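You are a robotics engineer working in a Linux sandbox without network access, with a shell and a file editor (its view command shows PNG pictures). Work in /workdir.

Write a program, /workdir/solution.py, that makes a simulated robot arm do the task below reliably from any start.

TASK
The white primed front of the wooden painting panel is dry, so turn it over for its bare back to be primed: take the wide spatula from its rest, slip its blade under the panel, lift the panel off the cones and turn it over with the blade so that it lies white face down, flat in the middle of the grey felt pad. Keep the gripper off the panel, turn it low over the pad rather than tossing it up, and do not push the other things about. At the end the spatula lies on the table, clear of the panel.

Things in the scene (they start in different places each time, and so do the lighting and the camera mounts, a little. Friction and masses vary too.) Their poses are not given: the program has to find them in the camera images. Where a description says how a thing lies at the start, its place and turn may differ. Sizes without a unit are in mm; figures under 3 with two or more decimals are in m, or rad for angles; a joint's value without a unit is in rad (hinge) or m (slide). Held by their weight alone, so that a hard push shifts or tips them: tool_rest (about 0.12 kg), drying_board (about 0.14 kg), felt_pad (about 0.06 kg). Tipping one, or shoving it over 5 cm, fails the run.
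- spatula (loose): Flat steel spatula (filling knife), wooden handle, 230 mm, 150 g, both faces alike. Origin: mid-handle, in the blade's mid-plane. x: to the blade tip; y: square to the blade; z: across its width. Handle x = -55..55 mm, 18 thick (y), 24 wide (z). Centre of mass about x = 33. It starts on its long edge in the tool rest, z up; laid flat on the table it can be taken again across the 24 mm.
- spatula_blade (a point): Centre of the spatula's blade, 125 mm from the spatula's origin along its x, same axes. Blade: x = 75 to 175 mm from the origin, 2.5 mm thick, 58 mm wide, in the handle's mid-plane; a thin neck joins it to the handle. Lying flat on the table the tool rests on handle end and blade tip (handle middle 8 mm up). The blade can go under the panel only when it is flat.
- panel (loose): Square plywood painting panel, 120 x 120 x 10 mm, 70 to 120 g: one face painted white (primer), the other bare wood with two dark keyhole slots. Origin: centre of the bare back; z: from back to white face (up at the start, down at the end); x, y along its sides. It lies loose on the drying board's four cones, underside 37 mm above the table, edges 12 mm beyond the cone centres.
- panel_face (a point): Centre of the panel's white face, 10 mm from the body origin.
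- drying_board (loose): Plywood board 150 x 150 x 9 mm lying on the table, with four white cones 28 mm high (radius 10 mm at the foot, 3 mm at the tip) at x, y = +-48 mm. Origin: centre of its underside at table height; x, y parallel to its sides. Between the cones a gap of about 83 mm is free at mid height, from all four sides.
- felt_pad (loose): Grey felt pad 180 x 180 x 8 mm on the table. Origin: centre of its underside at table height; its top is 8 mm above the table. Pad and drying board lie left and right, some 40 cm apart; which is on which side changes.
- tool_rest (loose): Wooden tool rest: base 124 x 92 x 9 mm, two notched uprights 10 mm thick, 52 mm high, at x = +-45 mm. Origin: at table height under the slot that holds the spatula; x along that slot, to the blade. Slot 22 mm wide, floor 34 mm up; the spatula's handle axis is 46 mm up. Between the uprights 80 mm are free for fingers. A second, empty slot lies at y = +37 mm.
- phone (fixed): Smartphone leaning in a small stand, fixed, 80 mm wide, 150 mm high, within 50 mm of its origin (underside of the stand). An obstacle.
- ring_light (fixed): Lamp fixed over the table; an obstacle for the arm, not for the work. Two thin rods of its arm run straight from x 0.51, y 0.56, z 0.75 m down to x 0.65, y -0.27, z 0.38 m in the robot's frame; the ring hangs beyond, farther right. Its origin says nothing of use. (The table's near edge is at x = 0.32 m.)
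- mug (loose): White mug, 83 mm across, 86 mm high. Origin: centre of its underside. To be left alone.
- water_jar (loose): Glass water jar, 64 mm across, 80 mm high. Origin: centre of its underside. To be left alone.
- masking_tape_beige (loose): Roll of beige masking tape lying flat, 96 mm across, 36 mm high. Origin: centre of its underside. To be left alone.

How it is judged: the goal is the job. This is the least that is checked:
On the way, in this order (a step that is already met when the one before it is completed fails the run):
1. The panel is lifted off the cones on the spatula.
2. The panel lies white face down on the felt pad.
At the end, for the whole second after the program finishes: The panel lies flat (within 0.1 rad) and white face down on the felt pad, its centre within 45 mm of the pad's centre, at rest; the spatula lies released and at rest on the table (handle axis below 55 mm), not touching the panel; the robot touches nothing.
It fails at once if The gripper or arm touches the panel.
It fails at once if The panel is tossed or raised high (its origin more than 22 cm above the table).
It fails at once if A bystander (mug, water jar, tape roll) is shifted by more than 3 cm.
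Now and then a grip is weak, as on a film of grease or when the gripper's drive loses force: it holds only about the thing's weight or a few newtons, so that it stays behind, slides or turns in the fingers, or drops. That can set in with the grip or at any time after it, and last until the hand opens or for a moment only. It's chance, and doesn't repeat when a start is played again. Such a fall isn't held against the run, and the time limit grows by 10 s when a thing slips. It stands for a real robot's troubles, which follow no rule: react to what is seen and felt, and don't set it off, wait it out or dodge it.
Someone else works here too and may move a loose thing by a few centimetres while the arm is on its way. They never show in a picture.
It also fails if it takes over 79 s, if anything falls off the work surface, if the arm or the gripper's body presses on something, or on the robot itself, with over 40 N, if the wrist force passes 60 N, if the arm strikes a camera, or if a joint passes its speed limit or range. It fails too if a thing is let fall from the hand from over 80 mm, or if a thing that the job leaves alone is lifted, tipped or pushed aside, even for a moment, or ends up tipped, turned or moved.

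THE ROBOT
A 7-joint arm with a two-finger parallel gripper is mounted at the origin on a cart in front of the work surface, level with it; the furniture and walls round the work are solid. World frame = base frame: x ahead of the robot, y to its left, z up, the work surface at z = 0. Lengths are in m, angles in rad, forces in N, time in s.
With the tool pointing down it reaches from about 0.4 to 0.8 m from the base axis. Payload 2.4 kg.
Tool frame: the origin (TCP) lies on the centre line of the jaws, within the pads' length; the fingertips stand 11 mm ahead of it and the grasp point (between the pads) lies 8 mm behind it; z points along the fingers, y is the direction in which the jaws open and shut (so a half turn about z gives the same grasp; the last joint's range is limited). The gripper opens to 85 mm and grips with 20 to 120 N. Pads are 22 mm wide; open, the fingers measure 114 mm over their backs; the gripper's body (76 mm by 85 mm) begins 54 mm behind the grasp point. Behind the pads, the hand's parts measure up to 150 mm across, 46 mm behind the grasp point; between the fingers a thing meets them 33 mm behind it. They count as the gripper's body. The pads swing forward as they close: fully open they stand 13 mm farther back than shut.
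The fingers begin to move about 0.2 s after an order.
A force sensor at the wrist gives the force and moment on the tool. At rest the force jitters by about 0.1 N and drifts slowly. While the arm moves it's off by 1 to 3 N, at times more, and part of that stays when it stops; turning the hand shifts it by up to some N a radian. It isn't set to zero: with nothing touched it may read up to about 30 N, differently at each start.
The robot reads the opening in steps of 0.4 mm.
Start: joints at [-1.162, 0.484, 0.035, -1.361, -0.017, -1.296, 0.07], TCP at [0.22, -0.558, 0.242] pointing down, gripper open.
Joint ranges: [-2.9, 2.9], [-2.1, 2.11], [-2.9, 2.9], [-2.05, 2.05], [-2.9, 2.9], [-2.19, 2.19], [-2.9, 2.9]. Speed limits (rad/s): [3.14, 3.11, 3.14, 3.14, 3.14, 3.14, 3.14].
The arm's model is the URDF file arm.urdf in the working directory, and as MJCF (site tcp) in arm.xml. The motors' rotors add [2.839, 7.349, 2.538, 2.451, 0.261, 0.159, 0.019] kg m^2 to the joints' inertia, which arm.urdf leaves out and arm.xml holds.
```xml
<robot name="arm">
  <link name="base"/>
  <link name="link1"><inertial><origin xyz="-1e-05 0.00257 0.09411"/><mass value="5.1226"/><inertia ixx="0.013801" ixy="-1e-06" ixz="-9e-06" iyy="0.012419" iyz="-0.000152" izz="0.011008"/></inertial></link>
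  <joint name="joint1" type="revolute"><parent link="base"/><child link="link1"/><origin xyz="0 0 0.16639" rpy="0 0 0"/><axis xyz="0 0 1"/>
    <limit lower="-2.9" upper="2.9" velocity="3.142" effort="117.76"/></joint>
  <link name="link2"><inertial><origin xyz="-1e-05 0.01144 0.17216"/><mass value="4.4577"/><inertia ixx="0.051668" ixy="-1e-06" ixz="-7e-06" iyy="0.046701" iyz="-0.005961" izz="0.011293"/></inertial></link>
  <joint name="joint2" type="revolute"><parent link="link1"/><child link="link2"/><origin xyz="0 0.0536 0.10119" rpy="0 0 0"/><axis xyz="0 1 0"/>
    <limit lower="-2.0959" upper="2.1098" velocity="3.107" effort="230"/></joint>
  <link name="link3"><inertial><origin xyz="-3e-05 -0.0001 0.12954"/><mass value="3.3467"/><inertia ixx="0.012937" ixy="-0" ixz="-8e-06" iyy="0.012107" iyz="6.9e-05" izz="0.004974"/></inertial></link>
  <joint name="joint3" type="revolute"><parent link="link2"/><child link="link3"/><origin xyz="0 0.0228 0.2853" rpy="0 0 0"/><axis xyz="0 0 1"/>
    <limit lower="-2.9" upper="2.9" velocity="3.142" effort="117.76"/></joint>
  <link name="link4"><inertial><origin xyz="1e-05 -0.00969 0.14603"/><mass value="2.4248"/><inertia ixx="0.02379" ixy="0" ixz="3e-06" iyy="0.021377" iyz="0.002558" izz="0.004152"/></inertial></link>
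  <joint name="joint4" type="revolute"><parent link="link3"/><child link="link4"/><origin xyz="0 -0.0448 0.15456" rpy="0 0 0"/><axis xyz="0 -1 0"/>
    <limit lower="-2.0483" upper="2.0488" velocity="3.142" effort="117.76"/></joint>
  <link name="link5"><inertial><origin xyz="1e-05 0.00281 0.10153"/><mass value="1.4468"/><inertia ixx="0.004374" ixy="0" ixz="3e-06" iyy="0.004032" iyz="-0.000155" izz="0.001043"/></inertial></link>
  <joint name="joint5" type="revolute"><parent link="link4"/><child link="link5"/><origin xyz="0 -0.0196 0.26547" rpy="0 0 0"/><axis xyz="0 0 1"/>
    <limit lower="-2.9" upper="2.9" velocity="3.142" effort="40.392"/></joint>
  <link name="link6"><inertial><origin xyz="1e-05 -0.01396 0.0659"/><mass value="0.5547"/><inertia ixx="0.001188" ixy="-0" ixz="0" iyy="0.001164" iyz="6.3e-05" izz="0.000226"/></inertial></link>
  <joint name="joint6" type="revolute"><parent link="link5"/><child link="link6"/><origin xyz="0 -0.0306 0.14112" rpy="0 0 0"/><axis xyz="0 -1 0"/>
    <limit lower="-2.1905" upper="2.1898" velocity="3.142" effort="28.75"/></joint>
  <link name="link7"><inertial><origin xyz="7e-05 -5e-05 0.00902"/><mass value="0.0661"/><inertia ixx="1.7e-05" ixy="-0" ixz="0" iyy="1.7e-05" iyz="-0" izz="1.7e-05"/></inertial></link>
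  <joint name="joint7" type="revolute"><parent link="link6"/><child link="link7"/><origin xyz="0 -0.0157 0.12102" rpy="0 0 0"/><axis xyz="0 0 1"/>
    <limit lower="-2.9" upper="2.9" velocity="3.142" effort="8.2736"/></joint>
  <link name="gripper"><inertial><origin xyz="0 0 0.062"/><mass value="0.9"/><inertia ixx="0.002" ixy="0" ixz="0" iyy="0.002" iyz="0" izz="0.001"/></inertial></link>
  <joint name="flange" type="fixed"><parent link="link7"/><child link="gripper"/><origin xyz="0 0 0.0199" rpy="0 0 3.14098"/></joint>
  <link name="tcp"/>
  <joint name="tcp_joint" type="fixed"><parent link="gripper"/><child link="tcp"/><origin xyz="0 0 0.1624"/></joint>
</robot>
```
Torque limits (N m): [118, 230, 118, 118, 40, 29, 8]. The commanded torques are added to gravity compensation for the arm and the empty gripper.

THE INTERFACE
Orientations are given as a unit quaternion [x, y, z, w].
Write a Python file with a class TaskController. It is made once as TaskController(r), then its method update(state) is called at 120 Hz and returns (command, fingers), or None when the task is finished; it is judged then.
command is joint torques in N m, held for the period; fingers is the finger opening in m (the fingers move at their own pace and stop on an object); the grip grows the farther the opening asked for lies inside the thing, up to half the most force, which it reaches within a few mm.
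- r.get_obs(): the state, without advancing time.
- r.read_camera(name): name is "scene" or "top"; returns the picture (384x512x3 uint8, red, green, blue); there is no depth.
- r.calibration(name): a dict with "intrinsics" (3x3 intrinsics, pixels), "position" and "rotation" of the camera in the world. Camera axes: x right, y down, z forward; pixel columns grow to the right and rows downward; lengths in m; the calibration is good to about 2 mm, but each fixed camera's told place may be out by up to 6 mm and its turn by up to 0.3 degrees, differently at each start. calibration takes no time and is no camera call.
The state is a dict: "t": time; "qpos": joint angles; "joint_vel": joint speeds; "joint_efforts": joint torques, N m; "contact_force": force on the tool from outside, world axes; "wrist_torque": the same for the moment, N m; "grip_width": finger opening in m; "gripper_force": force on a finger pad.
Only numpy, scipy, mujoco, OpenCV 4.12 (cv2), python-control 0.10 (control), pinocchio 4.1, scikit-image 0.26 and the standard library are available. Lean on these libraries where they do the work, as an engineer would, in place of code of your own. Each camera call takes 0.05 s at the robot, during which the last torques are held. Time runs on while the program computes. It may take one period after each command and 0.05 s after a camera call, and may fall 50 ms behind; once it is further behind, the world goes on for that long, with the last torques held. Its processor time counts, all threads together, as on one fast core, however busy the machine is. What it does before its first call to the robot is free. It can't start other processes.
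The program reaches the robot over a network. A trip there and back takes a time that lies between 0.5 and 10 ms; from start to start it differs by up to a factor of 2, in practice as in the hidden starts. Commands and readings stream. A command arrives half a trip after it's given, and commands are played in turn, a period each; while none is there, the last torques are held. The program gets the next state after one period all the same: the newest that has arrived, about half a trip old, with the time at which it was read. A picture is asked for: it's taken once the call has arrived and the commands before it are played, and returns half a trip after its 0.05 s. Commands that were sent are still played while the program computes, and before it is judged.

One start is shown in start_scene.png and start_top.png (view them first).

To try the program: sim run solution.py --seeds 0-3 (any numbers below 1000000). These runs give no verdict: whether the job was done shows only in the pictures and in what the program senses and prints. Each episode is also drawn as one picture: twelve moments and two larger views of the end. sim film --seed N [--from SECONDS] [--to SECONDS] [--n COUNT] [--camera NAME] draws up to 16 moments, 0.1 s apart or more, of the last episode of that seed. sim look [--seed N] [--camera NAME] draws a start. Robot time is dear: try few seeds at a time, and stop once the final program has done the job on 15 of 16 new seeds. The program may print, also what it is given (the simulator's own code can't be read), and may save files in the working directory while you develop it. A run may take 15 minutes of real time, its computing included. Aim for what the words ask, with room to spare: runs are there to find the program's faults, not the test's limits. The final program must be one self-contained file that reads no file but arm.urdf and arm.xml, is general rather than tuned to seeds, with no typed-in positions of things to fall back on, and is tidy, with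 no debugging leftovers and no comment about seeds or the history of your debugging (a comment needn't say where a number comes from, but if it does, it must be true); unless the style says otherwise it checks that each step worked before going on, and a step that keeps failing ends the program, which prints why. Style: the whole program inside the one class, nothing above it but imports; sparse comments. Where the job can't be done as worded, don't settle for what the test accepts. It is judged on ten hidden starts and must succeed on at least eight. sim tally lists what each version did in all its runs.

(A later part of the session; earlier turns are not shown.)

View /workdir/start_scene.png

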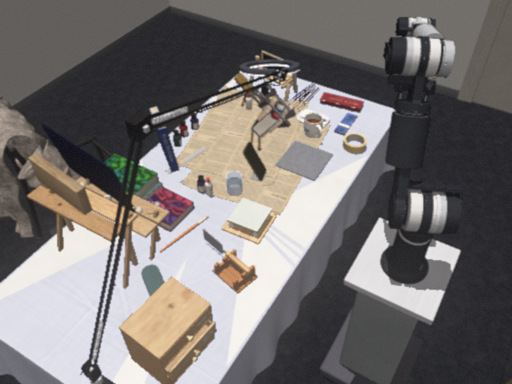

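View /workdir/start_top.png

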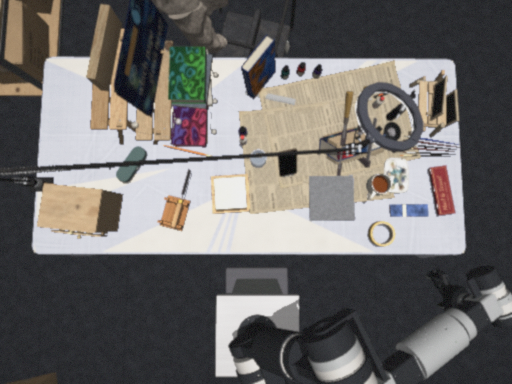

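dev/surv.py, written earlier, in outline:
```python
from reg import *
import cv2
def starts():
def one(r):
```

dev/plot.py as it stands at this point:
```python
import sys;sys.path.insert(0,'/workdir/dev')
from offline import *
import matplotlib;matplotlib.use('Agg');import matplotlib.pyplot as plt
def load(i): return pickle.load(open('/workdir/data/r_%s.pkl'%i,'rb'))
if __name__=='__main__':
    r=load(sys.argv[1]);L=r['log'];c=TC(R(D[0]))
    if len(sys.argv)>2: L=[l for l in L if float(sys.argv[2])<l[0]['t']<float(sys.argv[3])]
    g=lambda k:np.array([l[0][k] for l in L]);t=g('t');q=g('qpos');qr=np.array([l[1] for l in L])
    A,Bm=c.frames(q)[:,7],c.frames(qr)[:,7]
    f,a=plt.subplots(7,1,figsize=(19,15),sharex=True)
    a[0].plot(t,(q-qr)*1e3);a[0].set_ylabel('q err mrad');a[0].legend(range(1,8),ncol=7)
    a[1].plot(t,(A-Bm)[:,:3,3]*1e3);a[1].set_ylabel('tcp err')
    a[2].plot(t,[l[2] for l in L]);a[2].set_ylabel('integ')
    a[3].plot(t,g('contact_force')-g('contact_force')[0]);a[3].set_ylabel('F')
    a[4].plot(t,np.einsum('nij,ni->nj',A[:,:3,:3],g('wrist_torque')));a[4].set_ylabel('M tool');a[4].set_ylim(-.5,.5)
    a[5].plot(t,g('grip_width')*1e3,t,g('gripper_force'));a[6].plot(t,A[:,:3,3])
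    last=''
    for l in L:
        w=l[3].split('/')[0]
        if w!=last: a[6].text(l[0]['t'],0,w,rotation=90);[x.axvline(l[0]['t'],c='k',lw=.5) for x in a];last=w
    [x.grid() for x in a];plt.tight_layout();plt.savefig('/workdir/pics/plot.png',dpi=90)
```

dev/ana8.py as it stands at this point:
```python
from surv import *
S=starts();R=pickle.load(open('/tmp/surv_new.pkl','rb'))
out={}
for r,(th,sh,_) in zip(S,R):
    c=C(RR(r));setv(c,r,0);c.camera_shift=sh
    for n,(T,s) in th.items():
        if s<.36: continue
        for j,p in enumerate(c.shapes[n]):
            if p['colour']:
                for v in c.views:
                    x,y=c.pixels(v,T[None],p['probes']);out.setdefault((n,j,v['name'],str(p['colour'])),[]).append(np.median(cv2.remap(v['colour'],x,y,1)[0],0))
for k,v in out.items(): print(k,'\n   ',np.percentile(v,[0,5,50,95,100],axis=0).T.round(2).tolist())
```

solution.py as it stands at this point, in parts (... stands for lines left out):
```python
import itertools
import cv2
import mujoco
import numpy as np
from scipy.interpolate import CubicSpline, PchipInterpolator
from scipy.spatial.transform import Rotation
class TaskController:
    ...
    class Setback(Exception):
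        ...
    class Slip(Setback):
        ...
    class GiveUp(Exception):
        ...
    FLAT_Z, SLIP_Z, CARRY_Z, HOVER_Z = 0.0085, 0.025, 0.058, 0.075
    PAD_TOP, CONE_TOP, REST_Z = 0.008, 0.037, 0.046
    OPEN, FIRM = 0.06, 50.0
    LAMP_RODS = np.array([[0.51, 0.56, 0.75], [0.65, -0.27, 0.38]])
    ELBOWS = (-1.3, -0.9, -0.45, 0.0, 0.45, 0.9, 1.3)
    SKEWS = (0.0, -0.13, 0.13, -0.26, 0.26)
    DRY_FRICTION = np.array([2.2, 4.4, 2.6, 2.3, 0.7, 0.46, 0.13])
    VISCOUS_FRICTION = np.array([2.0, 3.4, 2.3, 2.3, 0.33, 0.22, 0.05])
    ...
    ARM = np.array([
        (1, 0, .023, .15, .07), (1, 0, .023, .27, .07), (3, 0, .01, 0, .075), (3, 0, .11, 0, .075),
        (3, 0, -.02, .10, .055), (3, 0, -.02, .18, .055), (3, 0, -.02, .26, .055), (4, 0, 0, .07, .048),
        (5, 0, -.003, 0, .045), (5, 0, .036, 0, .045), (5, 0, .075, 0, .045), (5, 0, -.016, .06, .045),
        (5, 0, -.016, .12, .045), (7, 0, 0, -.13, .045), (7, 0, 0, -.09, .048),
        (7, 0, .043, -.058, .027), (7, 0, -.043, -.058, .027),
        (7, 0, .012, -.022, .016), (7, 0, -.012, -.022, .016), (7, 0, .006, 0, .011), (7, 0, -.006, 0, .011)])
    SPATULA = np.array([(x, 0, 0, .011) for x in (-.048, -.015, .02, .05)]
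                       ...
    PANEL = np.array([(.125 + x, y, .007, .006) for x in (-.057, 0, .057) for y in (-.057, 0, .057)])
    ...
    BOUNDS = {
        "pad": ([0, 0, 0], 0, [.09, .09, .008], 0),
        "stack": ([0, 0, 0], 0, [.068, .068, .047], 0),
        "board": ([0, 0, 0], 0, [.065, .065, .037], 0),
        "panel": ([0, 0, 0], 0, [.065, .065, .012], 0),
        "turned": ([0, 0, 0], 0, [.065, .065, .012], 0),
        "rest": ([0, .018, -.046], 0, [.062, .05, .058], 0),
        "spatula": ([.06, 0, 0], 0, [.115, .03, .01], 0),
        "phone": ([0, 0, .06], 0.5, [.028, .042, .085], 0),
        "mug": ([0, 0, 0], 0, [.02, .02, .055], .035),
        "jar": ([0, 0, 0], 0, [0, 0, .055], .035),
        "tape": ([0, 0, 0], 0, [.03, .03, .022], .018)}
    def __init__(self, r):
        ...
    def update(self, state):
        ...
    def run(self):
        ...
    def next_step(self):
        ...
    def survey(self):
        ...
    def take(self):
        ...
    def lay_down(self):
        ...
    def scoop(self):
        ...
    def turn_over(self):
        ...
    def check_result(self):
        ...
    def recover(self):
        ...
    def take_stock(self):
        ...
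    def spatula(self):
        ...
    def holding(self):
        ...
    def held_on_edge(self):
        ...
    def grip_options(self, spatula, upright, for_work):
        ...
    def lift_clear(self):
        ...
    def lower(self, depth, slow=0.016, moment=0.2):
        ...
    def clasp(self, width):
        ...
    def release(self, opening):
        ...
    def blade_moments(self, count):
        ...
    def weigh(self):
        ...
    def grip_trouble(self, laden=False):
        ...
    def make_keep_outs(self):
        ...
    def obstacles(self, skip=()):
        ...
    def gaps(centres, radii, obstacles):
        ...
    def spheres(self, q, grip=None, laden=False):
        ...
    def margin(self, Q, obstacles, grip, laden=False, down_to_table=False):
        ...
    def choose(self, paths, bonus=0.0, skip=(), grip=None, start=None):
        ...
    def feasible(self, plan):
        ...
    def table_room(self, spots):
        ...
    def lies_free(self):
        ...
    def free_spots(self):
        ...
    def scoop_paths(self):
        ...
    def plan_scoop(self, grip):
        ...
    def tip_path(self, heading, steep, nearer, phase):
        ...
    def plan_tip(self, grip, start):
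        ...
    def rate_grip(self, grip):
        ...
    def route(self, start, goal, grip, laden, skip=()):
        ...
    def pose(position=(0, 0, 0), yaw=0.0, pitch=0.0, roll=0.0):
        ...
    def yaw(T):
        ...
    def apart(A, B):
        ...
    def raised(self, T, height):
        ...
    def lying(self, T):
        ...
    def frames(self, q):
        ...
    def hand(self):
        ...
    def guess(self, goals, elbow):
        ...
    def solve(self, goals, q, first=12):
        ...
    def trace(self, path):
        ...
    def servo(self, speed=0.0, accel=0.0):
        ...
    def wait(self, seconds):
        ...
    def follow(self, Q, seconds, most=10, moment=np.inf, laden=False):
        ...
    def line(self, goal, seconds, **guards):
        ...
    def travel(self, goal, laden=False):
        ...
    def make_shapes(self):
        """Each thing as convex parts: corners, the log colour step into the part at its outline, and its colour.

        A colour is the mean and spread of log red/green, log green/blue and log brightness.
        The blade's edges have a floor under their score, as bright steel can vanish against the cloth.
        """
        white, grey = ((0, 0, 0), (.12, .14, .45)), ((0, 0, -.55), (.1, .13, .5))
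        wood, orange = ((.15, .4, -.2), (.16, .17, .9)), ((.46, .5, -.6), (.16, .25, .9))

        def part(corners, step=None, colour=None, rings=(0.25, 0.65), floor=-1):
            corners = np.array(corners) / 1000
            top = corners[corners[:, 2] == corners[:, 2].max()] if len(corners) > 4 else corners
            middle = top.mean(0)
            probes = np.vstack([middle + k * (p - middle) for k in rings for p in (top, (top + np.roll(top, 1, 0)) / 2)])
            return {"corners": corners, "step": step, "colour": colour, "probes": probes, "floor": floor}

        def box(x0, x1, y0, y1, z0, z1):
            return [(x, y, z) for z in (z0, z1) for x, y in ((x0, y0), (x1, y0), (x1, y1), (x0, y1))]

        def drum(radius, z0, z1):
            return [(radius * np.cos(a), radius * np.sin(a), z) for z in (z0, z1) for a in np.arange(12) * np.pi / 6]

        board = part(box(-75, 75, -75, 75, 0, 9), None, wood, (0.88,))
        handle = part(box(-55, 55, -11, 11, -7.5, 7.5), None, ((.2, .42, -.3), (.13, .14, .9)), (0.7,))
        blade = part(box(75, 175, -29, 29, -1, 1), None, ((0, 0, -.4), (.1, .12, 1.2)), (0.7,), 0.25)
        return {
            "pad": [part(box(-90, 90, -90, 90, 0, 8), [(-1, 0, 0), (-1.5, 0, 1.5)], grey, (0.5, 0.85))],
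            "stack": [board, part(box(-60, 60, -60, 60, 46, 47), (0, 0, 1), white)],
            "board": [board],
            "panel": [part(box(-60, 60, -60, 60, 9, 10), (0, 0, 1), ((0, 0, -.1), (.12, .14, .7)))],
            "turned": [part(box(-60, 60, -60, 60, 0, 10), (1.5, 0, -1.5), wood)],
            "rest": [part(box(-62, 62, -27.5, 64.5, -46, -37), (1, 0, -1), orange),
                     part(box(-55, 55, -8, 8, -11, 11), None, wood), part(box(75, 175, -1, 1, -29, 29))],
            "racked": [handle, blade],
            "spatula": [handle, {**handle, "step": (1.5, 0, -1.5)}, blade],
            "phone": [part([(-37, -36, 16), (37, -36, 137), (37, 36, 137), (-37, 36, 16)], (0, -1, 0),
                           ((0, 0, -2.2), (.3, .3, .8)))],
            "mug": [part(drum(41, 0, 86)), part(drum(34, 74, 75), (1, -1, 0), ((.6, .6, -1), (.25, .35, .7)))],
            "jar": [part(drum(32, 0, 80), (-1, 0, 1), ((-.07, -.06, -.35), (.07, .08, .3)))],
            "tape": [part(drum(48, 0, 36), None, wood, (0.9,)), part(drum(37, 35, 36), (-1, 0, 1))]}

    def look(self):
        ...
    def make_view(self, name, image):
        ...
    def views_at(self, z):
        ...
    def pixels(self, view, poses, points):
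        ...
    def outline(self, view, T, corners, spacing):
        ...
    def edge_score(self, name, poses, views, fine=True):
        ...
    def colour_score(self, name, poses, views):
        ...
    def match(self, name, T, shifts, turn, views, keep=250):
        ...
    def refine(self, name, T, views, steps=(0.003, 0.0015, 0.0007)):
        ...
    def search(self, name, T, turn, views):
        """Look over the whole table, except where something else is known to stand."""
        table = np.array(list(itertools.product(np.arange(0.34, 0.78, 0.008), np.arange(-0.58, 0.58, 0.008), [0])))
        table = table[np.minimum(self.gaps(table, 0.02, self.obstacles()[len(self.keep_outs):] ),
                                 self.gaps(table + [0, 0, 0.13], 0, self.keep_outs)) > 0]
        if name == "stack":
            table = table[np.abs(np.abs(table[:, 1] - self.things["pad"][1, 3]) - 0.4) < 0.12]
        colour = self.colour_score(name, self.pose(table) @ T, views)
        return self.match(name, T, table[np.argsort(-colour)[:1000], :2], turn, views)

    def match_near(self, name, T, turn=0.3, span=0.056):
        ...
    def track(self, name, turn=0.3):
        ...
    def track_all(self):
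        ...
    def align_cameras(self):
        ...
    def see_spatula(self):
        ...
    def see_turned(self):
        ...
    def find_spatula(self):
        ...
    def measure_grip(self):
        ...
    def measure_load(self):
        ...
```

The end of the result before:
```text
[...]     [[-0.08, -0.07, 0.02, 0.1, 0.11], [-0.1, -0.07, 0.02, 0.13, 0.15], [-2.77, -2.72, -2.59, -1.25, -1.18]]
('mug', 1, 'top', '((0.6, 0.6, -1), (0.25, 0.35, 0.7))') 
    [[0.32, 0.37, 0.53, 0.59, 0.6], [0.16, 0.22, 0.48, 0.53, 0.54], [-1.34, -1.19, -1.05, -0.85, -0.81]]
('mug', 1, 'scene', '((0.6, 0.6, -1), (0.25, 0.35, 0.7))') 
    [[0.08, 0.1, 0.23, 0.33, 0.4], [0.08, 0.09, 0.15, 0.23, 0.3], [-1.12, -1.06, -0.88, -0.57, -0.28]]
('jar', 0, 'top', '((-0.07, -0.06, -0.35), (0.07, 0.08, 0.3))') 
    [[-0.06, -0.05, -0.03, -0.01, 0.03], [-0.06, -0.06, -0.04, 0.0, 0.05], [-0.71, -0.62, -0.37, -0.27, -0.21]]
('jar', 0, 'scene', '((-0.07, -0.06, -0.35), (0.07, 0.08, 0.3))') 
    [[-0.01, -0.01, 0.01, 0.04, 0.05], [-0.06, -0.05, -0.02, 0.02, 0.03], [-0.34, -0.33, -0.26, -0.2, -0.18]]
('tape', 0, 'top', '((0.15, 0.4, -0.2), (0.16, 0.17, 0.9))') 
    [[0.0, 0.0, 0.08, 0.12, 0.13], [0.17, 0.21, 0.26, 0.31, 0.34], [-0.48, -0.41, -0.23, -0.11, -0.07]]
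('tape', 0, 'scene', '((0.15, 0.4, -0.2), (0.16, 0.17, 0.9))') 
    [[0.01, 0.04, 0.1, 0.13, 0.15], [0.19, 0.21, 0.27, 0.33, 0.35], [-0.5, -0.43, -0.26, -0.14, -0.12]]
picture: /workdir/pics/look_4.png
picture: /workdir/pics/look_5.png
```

```bash
cd /workdir && python - <<'E'
s=open('solution.py').read()
s=s.replace("((0, 0, -.55), (.1, .13, .5))","((0, 0, -.45), (.1, .13, .45))")
s=s.replace("((.15, .4, -.2), (.16, .17, .9)), ((.46, .5, -.6), (.16, .25, .9))","((.13, .31, -.2), (.14, .14, .9)), ((.36, .4, -.6), (.15, .2, .9))")
s=s.replace("((.6, .6, -1), (.25, .35, .7))","((.45, .36, -1), (.22, .22, .7))")
s=s.replace("((-.07, -.06, -.35), (.07, .08, .3))","((-.03, -.04, -.35), (.07, .08, .3))")
a=s.index('        table = table[np.minimum(self.gaps(table, 0.02');b=s.index('        if name == "stack":\n            table')
s=s[:a]+'''        taken = [self.gaps(table + [0, 0, z], 0.01, self.obstacles()[len(self.keep_outs):]) for z in (0, 0.05)]
        table = table[np.min([*taken, self.gaps(table + [0, 0, 0.13], 0, self.keep_outs)], 0) > 0]
'''+s[b:]
open('solution.py','w').write(s)
E
cd dev; cat > ana9.py <<'E'
from surv import *
from multiprocessing import Pool
import copy
S=starts();R=pickle.load(open('/tmp/surv_new.pkl','rb'))
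def aug(r,g):
    r=dict(r);sh=[]
    for s in r['shots']:
        m=s[2].astype(np.float32);top=np.percentile(m.reshape(-1,3),99.5,axis=0)
        m=np.minimum(m*g,top) if g>1 else m*g
        sh.append((s[0],s[1],m.astype(np.uint8),*s[3:]))
    r['shots']=sh;return r
for g in(1.12,1.25,.7):
    Q=Pool(4).map(one,[aug(r,g) for r in S]);bad={}
    for i,(a,b) in enumerate(zip(R,Q)):
        for n in NAMES:
            if n not in b[0] or np.linalg.norm((a[0][n][0]-b[0][n][0])[:2,3])>(.008 if n in NAMES[:3] else .02): bad.setdefault(n,[]).append(i)
    print(g,bad,{n:round(float(min(b[0][n][1] for b in Q if n in b[0])),2) for n in NAMES})
E
export OMP_NUM_THREADS=1; python surv.py new; python ana9.py
```

```bash
cd /workdir && python -c "
import cv2,numpy as np
a=[cv2.imread('pics/look_%d.png'%i) for i in (4,5)];print(a[0].shape);cv2.imwrite('pics/b.png',np.hstack(a))"
```

View /workdir/pics/b.png

```text
pad missing [] [[0.42, 0.44, 0.49, 0.55, 0.58], [-0.3, -0.27, -0.17, 0.24, 0.26], [0.62, 0.66, 0.74, 0.78, 0.79]] lowest [48 24 44 73]
stack missing [] [[0.41, 0.42, 0.49, 0.55, 0.61], [-0.33, -0.3, 0.14, 0.26, 0.29], [0.52, 0.56, 0.62, 0.66, 0.67]] lowest [42  5 22 73]
rest missing [] [[0.39, 0.4, 0.43, 0.5, 0.52], [0.26, 0.3, 0.38, 0.44, 0.45], [0.6, 0.63, 0.69, 0.73, 0.75]] lowest [54 20 35 28]
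phone missing [] [[0.64, 0.65, 0.66, 0.66, 0.67], [-0.12, -0.12, -0.11, -0.11, -0.1], [0.62, 0.65, 0.73, 0.79, 0.8]] lowest [10 28 35 41]
mug missing [] [[0.57, 0.57, 0.58, 0.58, 0.59], [-0.48, -0.48, -0.47, -0.45, -0.45], [0.38, 0.45, 0.52, 0.56, 0.59]] lowest [20 35 23 58]
jar missing [] [[0.66, 0.66, 0.7, 0.74, 0.74], [-0.06, -0.05, -0.01, 0.02, 0.03], [0.43, 0.47, 0.57, 0.66, 0.68]] lowest [45 44  8 24]
tape missing [] [[0.37, 0.39, 0.41, 0.44, 0.45], [-0.52, -0.46, -0.42, -0.38, -0.33], [0.56, 0.6, 0.69, 0.73, 0.74]] lowest [73 58 24 15]
apart [0.37 0.37 0.37 0.37 0.38 0.38 0.38 0.39 0.39 0.39 0.39 0.39 0.39 0.4  0.4  0.4  0.4  0.4  0.4  0.4  0.4  0.41 0.41 0.41 0.41 0.41 0.41 0.41 0.41 0.41 0.41 0.41 0.42 0.42 0.42 0.42 0.42 0.42 0.42
 0.42 0.42 0.42 0.42 0.42 0.42 0.42 0.43 0.43 0.43 0.43 0.43 0.43 0.43 0.43 0.43 0.43 0.43 0.43 0.44 0.44 0.44 0.44 0.44 0.44 0.44 0.45 0.45 0.45 0.45 0.45 0.46 0.46 0.46 0.46 0.47 0.47]
shift [0.002 0.002 0.002 0.002 0.002 0.002 0.003 0.003 0.003 0.003 0.003 0.003 0.005 0.005 0.005 0.005 0.005 0.005 0.005 0.005 0.006 0.006 0.006 0.006 0.006 0.007 0.007 0.007 0.007 0.007 0.008 0.008 0.008
 0.008 0.008 0.008 0.008 0.008 0.008 0.008 0.008 0.008 0.008 0.008 0.009 0.009 0.009 0.009 0.01  0.01  0.011 0.011 0.011 0.011 0.011 0.011 0.011 0.012 0.012 0.012 0.012 0.012 0.013 0.013 0.014 0.014
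 0.015 0.015 0.015 0.015 0.016 0.017 0.017 0.018 0.018 0.02 ]
cpu [0.565 0.884 2.165]
1.12 {'stack': [42]} {'pad': 0.54, 'stack': 0.42, 'rest': 0.6, 'phone': 0.61, 'mug': 0.39, 'jar': 0.42, 'tape': 0.53}
GiveUp('cannot find the stack')
GiveUp('cannot find the pad')
GiveUp('cannot find the stack')
GiveUp('cannot find the stack')
GiveUp('cannot find the stack')
GiveUp('cannot find the stack')
GiveUp('cannot find the stack')
GiveUp('cannot find the stack')
GiveUp('cannot find the pad')
GiveUp('cannot find the stack')
GiveUp('cannot find the stack')
1.25 {'tape': [2, 4, 8, 16, 22, 24, 28, 39, 42, 45, 63, 64, 69, 73], 'pad': [4, 8, 24, 39, 45, 63, 73], 'stack': [4, 5, 8, 12, 16, 19, 22, 24, 27, 28, 39, 42, 45, 48, 54, 60, 61, 63, 64, 73], 'phone': [4, 8, 16, 22, 24, 28, 39, 45, 63, 64, 73], 'mug': [4, 8, 16, 22, 24, 28, 39, 45, 63, 64, 73], 'jar': [4, 8, 10, 16, 22, 24, 28, 39, 45, 63, 64, 73]} {'pad': 0.31, 'stack': 0.38, 'rest': 0.53, 'phone': 0.6, 'mug': 0.37, 'jar': 0.33, 'tape': 0.33}
0.7 {} {'pad': 0.62, 'stack': 0.52, 'rest': 0.59, 'phone': 0.62, 'mug': 0.37, 'jar': 0.43, 'tape': 0.56}
```

```text
(384, 512, 3)
```

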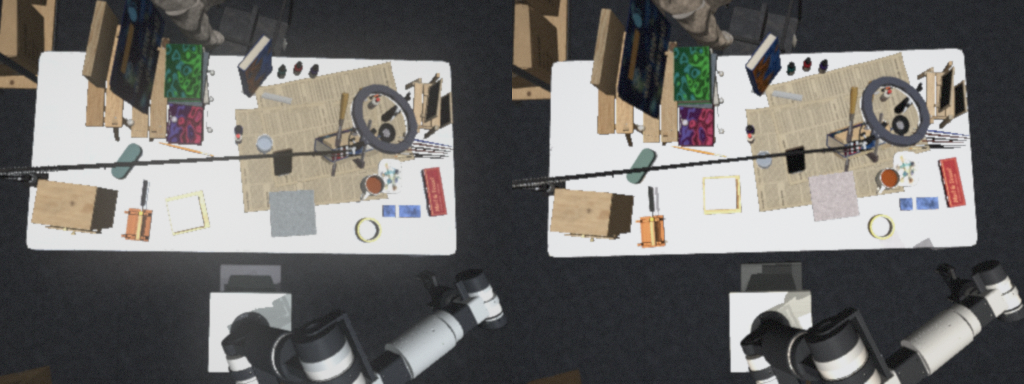

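```bash
cd /workdir && sim run dev/logrun.py --seeds 103,318,324 2>&1; cd dev; OMP_NUM_THREADS=1 python reg.py flat
```

```text
seed 103: ran (49.72 s, 2.71 s of it while the program computed)
  peaks (forces smoothed over 0.04 s; joint_speed as a share of its limit): {'wrist_N': 20.07, 'joint_speed': 0.63}; upsets: ['felt_pad was moved 18 mm at 2.6 s']
  printed:
    log 980510624
    9.5 MOVED pad [ 503.  -273.7    0.   -17.    -0. ] [ 502.2 -290.7    0.   -17.3   -0. ]
    27.7 weight 0.063
    31.9 load [118.    0.8   1.2  -1.4   0. ] 0.59
    Done: the panel lies bare side up, 5 mm from the pad's centre.
    48.0 landed ahead 5 aside -2 head 268 steep 1.150 mingrip 59
seed 318: ran (48.53 s, 2.56 s of it while the program computed)
  peaks (forces smoothed over 0.04 s; joint_speed as a share of its limit): {'wrist_N': 18.22, 'joint_speed': 0.62}
  printed:
    log 980350869
    15.4 track spatula [430.8  49.1   8.5 -11.9  -0. ] moved 21.4 0.55
    28.2 weight 0.088
    33.3 load [124.6  -6.1   1.3 -91.4   0. ] 0.61
    Done: the panel lies bare side up, 5 mm from the pad's centre.
    46.7 landed ahead 5 aside -1 head 274 steep 1.150 mingrip 59
seed 324: ran (54.78 s, 3.88 s of it while the program computed)
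  peaks (forces smoothed over 0.04 s; joint_speed as a share of its limit): {'wrist_N': 10.42, 'joint_speed': 0.62}
  printed:
    log 980344932
    24.8 skew 6
    32.9 weight 0.109
    37.9 load [118.1   5.1   1.3 -90.9   0. ] 0.57
    lay_down: the robot ran into something
    47.9 RECOVER
    52.8 recovered {'spatula': array([ 533.9,   13. ,    8.5, -117.3,   -0. ]), 'turned': array([ 523.4, -248.8,    8. ,  -10.3,   -0. ])} False
    Done: the panel lies bare side up, 13 mm from the pad's centre.
    53.0 landed ahead -13 aside -1 head 261 steep 1.150 mingrip 59
seed 103 drawn, picture: /workdir/pics/film_119_103.png
seed 318 drawn, picture: /workdir/pics/film_119_318.png
seed 324 drawn, picture: /workdir/pics/film_119_324.png
3 run
496705302 39.3 stock [ 0.494 -0.04  -1.681] z 0.009 roll 0 was [ 0.494 -0.041 -1.669] ['panel'] False 0.4s
496705302 take 41.6 [ 0.011 -0.006 -0.144] 0.47
496705302 take 41.6 [ 0.011 -0.006 -0.147] 0.47
833929411 15.8 stock [ 0.425  0.116 -0.705] z 0.009 roll 0 was [ 0.426  0.115 -0.713] ['stack'] False 1.8s
833929411 19.0 stock [ 0.425  0.116 -0.705] z 0.009 roll 0 was [ 0.426  0.115 -0.713] ['stack'] False 1.6s
833929411 22.1 stock [ 0.425  0.116 -0.705] z 0.009 roll 0 was [ 0.425  0.116 -0.713] ['stack'] False 1.5s
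833929411 25.3 stock [ 0.425  0.116 -0.705] z 0.009 roll 0 was [ 0.425  0.116 -0.713] ['stack'] False 1.7s
954787437 32.3 stock [ 0.543 -0.046 -1.794] z 0.009 roll 0 was [ 0.543 -0.046 -1.79 ] ['stack'] False 1.5s
954787437 take 35.0 [0.014 0.001 0.01 ] 0.47
954787437 take 35.0 [ 0.014 -0.     0.011] 0.47
254239618 39.9 stock [ 0.526 -0.02   2.978] z 0.009 roll 0 was [ 0.525 -0.021  2.987] ['panel'] False 0.4s
254239618 take 42.5 [ 0.004 -0.001 -0.199] 0.46
477292944 13.9 stock [ 0.509  0.361 -0.554] z 0.046 roll 1 was [ 0.504  0.357 -0.672] ['stack'] True 1.8s
826736111 15.3 stock [ 0.41   0.113 -0.739] z 0.009 roll 0 was [ 0.411  0.112 -0.753] ['stack'] False 1.9s
/r_835716 22.6 stock [0.513 0.324 1.076] z 0.022 roll 0 was [0.512 0.326 1.194] ['stack'] False 1.7s
705695797 15.4 stock [ 0.446  0.052 -0.339] z 0.009 roll 0 was [ 0.447  0.052 -0.339] ['stack'] False 1.7s
835734258 46.1 stock [ 0.505 -0.024 -2.113] z 0.009 roll 0 was [ 0.505 -0.023 -2.132] ['turned'] False 2.0s
417999824 31.9 stock [ 0.462 -0.077 -1.543] z 0.009 roll 0 was [ 0.475 -0.131 -3.118] ['stack'] False 1.6s
417999824 34.9 stock [ 0.462 -0.076 -1.541] z 0.009 roll 0 was [ 0.462 -0.08   1.61 ] ['stack'] False 1.9s
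417999824 take 38.9 [-0.02  -0.007  0.34 ] 0.46
417999824 take 38.9 [-0.021 -0.007  0.3  ] 0.46
417999824 take 48.0 [-0.029  0.    -0.006] 0.49
417999824 take 48.0 [-0.029  0.001 -0.003] 0.49
417999824 take 51.7 [-0.015  0.001 -0.008] 0.50
417999824 take 51.7 [-0.015  0.001 -0.008] 0.50
417999824 65.0 GiveUp('the panel is off the cones and the blade, where the blade cannot get under it')
629853694 take 32.6 [ 0.014 -0.003 -0.048] 0.45
629854272 64.2 stock [ 0.48  -0.045 -1.948] z 0.009 roll 0 was [ 0.48  -0.047 -1.938] ['stack'] False 2.1s
228223358 31.4 stock [ 0.458 -0.077 -1.588] z 0.009 roll 0 was [ 0.458 -0.077 -1.582] ['stack'] False 1.8s
228223358 take 35.0 [-0.021  0.    -0.02 ] 0.44
980344932 51.5 stock [ 0.534  0.014 -2.046] z 0.009 roll 0 was [ 0.534  0.013 -2.045] ['turned'] False 2.4s
274
[[-0.029 -0.004 -0.     0.003  0.014]
 [-0.007 -0.002 -0.     0.001  0.003]
 [-0.199 -0.036  0.002  0.047  0.34 ]
 [ 0.416  0.458  0.539  0.605  0.639]]
```

```bash
cd /workdir/dev && export OMP_NUM_THREADS=1; python plot.py 980344932 43 50; cd ..; sim film --seed 324 --from 45.6 --to 49.2 --n 12 --camera scene
```

View /workdir/pics/plot.png

View /workdir/pics/film_119_324.png

```text
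picture: /workdir/pics/part_10_324.png
```

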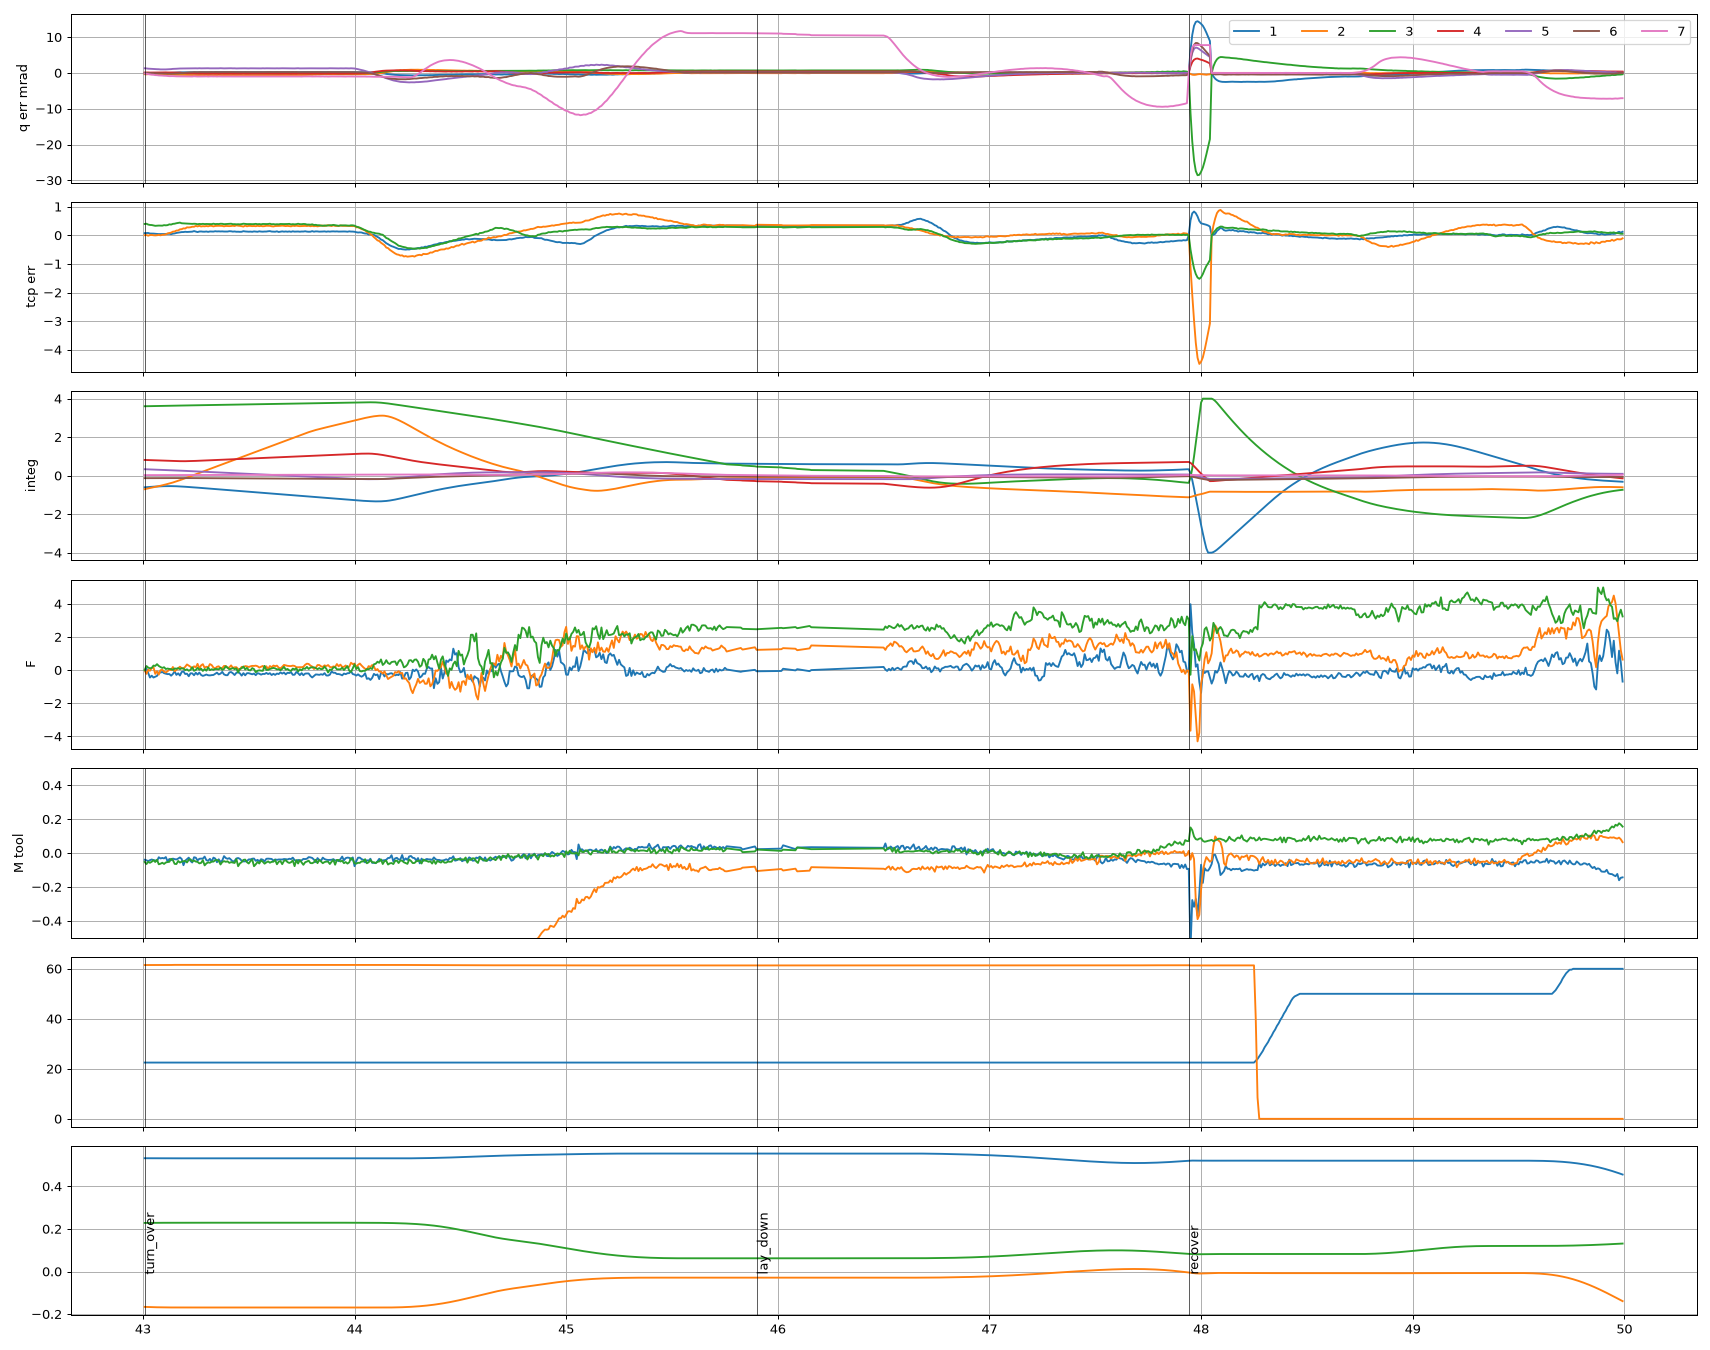

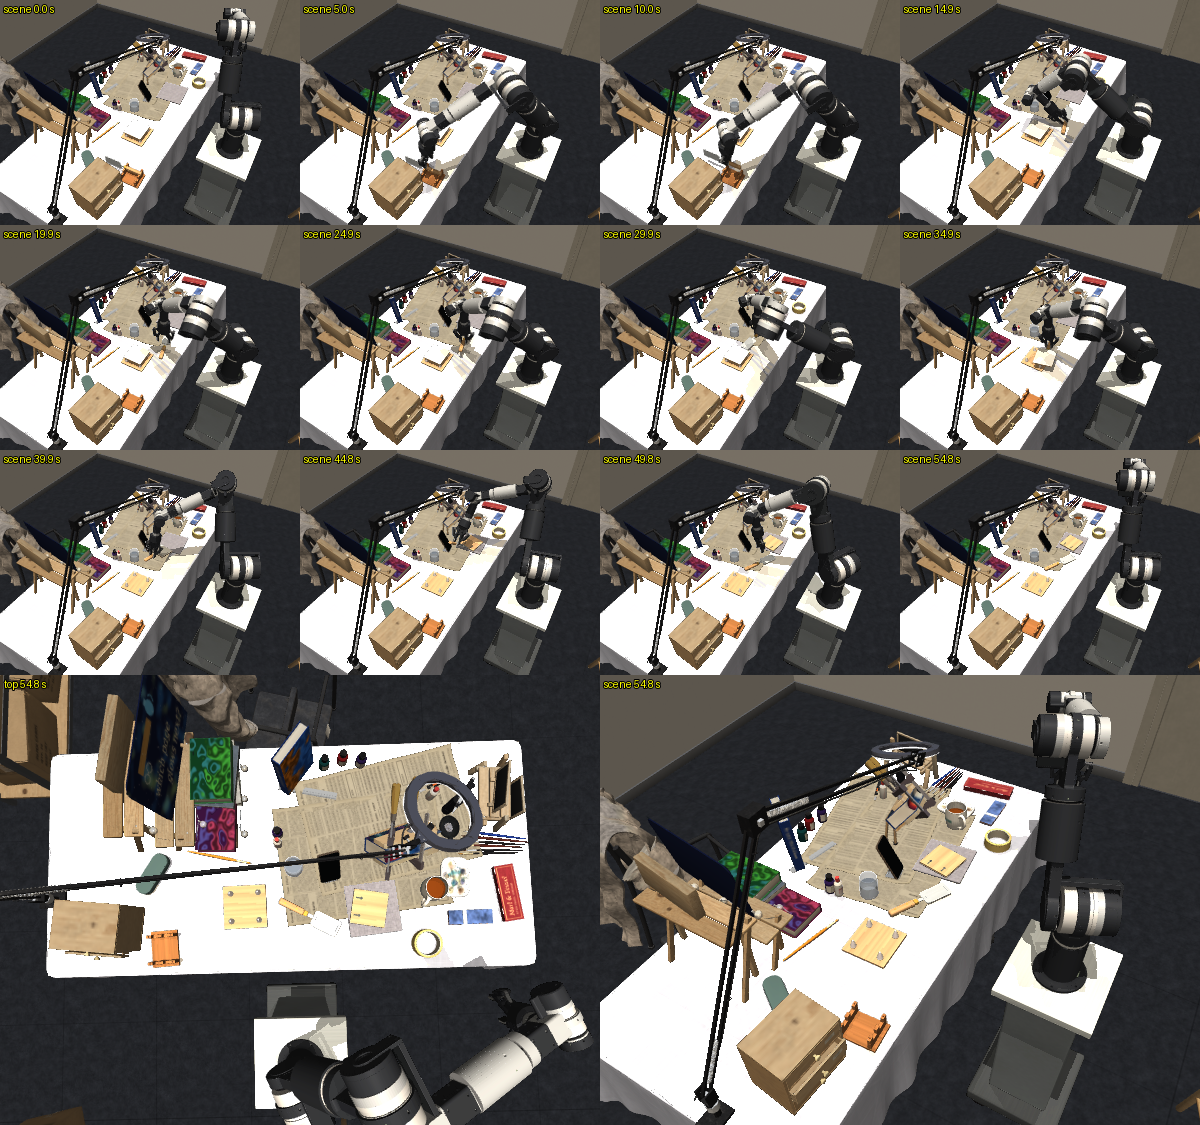

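```bash
cd /workdir/dev && python - <<'E'
import pickle,numpy as np,glob,os
np.set_printoptions(precision=4,suppress=True,linewidth=220)
L=pickle.load(open('/workdir/data/r_980344932.pkl','rb'))['log']
for l in L:
    if 47.86<l[0]['t']<47.99: print('%.4f'%l[0]['t'],(l[1]-l[0]['qpos'])[:4],np.array(l[0]['joint_vel'])[:4],np.round(l[0]['contact_force'],1),l[3])
for f in sorted(glob.glob('/workdir/data/r_*.pkl'),key=os.path.getmtime)[-24:]:
    L=pickle.load(open(f,'rb'))['log'];t=np.array([l[0]['t'] for l in L]);d=np.diff(t)
    mv=np.array([np.abs(l[0]['joint_vel']).max()>.2 for l in L[1:]])
    e=np.array([np.abs(l[1]-l[0]['qpos'])[:4].max() for l in L if l[3].endswith('follow')])
    print(f[-13:-4],np.unique((d[mv]*1e3).round(1),return_counts=True),'maxerr %.4f'%e.max())
E
cd ..; sim tally | tail -3
```

```text
47.8667 [ 0.0001 -0.0001 -0.0004  0.0001] [ 0.8209 -0.0655 -1.4181  0.271 ] [ 3.1  4.8 -0.4] lay_down/travel/follow
47.8750 [ 0.0001 -0.0001 -0.0004  0.0001] [ 0.8249 -0.0609 -1.4299  0.2702] [ 3.4  4.5 -0.8] lay_down/travel/follow
47.8833 [ 0.0001 -0.0001 -0.0003  0.    ] [ 0.8304 -0.0568 -1.4415  0.2694] [ 4.   4.9 -0.7] lay_down/travel/follow
47.8917 [ 0.0001 -0.0001 -0.0005  0.0001] [ 0.8346 -0.0532 -1.4504  0.2691] [ 3.9  4.2 -0.3] lay_down/travel/follow
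47.9000 [ 0.0001 -0.0001 -0.0004  0.0001] [ 0.8373 -0.0493 -1.4599  0.2689] [ 3.6  3.9 -0.5] lay_down/travel/follow
47.9083 [ 0.0001 -0.0001 -0.0004  0.0001] [ 0.8412 -0.0462 -1.4681  0.2662] [ 3.7  3.7 -0.1] lay_down/travel/follow
47.9167 [ 0.0002 -0.0001 -0.0005  0.0001] [ 0.843  -0.0422 -1.4744  0.2651] [ 3.   3.8 -0.5] lay_down/travel/follow
47.9250 [ 0.0001 -0.0001 -0.0004  0.0001] [ 0.8467 -0.0395 -1.4807  0.2634] [ 3.   3.6 -0.7] lay_down/travel/follow
47.9333 [ 0.0001 -0.     -0.0004  0.0001] [ 0.8488 -0.035  -1.4862  0.2613] [ 2.4  3.8 -0.1] lay_down/travel/follow
47.9417 [0. 0. 0. 0.] [ 0.8503 -0.0323 -1.4909  0.2589] [ 2.4  3.7 -0.3] recover/recover/wait
47.9500 [-0.0063  0.0003  0.0112 -0.0018] [ 0.5843 -0.0175 -1.149   0.1751] [ 6.5  0.1 -3.7] recover/recover/wait
47.9583 [-0.0106  0.0005  0.0191 -0.0031] [ 0.3997 -0.01   -0.8038  0.1105] [ 4.7  2.9 -1.3] recover/recover/wait
47.9667 [-0.0132  0.0005  0.0244 -0.0037] [ 0.2554 -0.0058 -0.4602  0.0577] [ 4.   2.5 -2.2] recover/recover/wait
47.9750 [-0.0143  0.0005  0.0274 -0.004 ] [ 0.1196 -0.0003 -0.2156  0.0149] [ 2.7  1.  -2.1] recover/recover/wait
47.9833 [-0.0145  0.0004  0.0286 -0.004 ] [ 0.006   0.0007 -0.0455 -0.0062] [ 2.8 -0.5 -2.5] recover/recover/wait
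448152336 (array([8.3, 8.4]), array([1486,  745])) maxerr 0.0021
448152595 (array([8.3, 8.4]), array([1482,  743])) maxerr 0.0019
597962864 (array([8.3, 8.4]), array([1397,  699])) maxerr 0.0023
587697661 (array([8.3, 8.4]), array([1809,  906])) maxerr 0.0020
826736111 (array([8.3, 8.4]), array([1633,  821])) maxerr 0.0019
/r_835716 (array([8.3, 8.4]), array([1950,  971])) maxerr 0.0023
234807866 (array([8.3, 8.4]), array([1496,  750])) maxerr 0.0021
705695797 (array([8.3, 8.4]), array([1551,  777])) maxerr 0.0020
835734258 (array([8.3, 8.4]), array([1465,  733])) maxerr 0.0029
417999824 (array([8.3, 8.4]), array([1733,  869])) maxerr 0.0020
629854081 (array([8.3, 8.4]), array([1331,  662])) maxerr 0.0020
629854214 (array([8.3, 8.4]), array([1334,  668])) maxerr 0.0021
629853694 (array([8.3, 8.4]), array([1676,  841])) maxerr 0.0019
777959324 (array([8.3, 8.4]), array([1296,  650])) maxerr 0.0020
793622717 (array([8.3, 8.4]), array([1500,  752])) maxerr 0.0023
629854272 (array([8.3, 8.4]), array([2162, 1082])) maxerr 0.0021
228225068 (array([8.3, 8.4]), array([1366,  681])) maxerr 0.0019
228223269 (array([8.3, 8.4]), array([1371,  683])) maxerr 0.0018
228223235 (array([8.3, 8.4]), array([1806,  909])) maxerr 0.0020
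228223358 (array([8.3, 8.4]), array([1941,  977])) maxerr 0.0020
133412648 (array([8.3, 8.4]), array([1603,  802])) maxerr 0.0020
980350869 (array([8.3, 8.4]), array([1395,  695])) maxerr 0.0020
980510624 (array([8.3, 8.4]), array([1505,  753])) maxerr 0.0022
980344932 (array([8.3, 8.4]), array([1698,  854])) maxerr 0.0185
version 18, solution.py: 8 runs, on seeds 100-107; peak wrist force 20 N, highest fall 28 mm, largest shift of a thing to be left alone 6 mm
version 19, dev/grab.py: 48 runs, on seeds 300-347; peak wrist force 0 N, highest fall 0 mm, largest shift of a thing to be left alone 0 mm
The program as it stands hasn't run.
```

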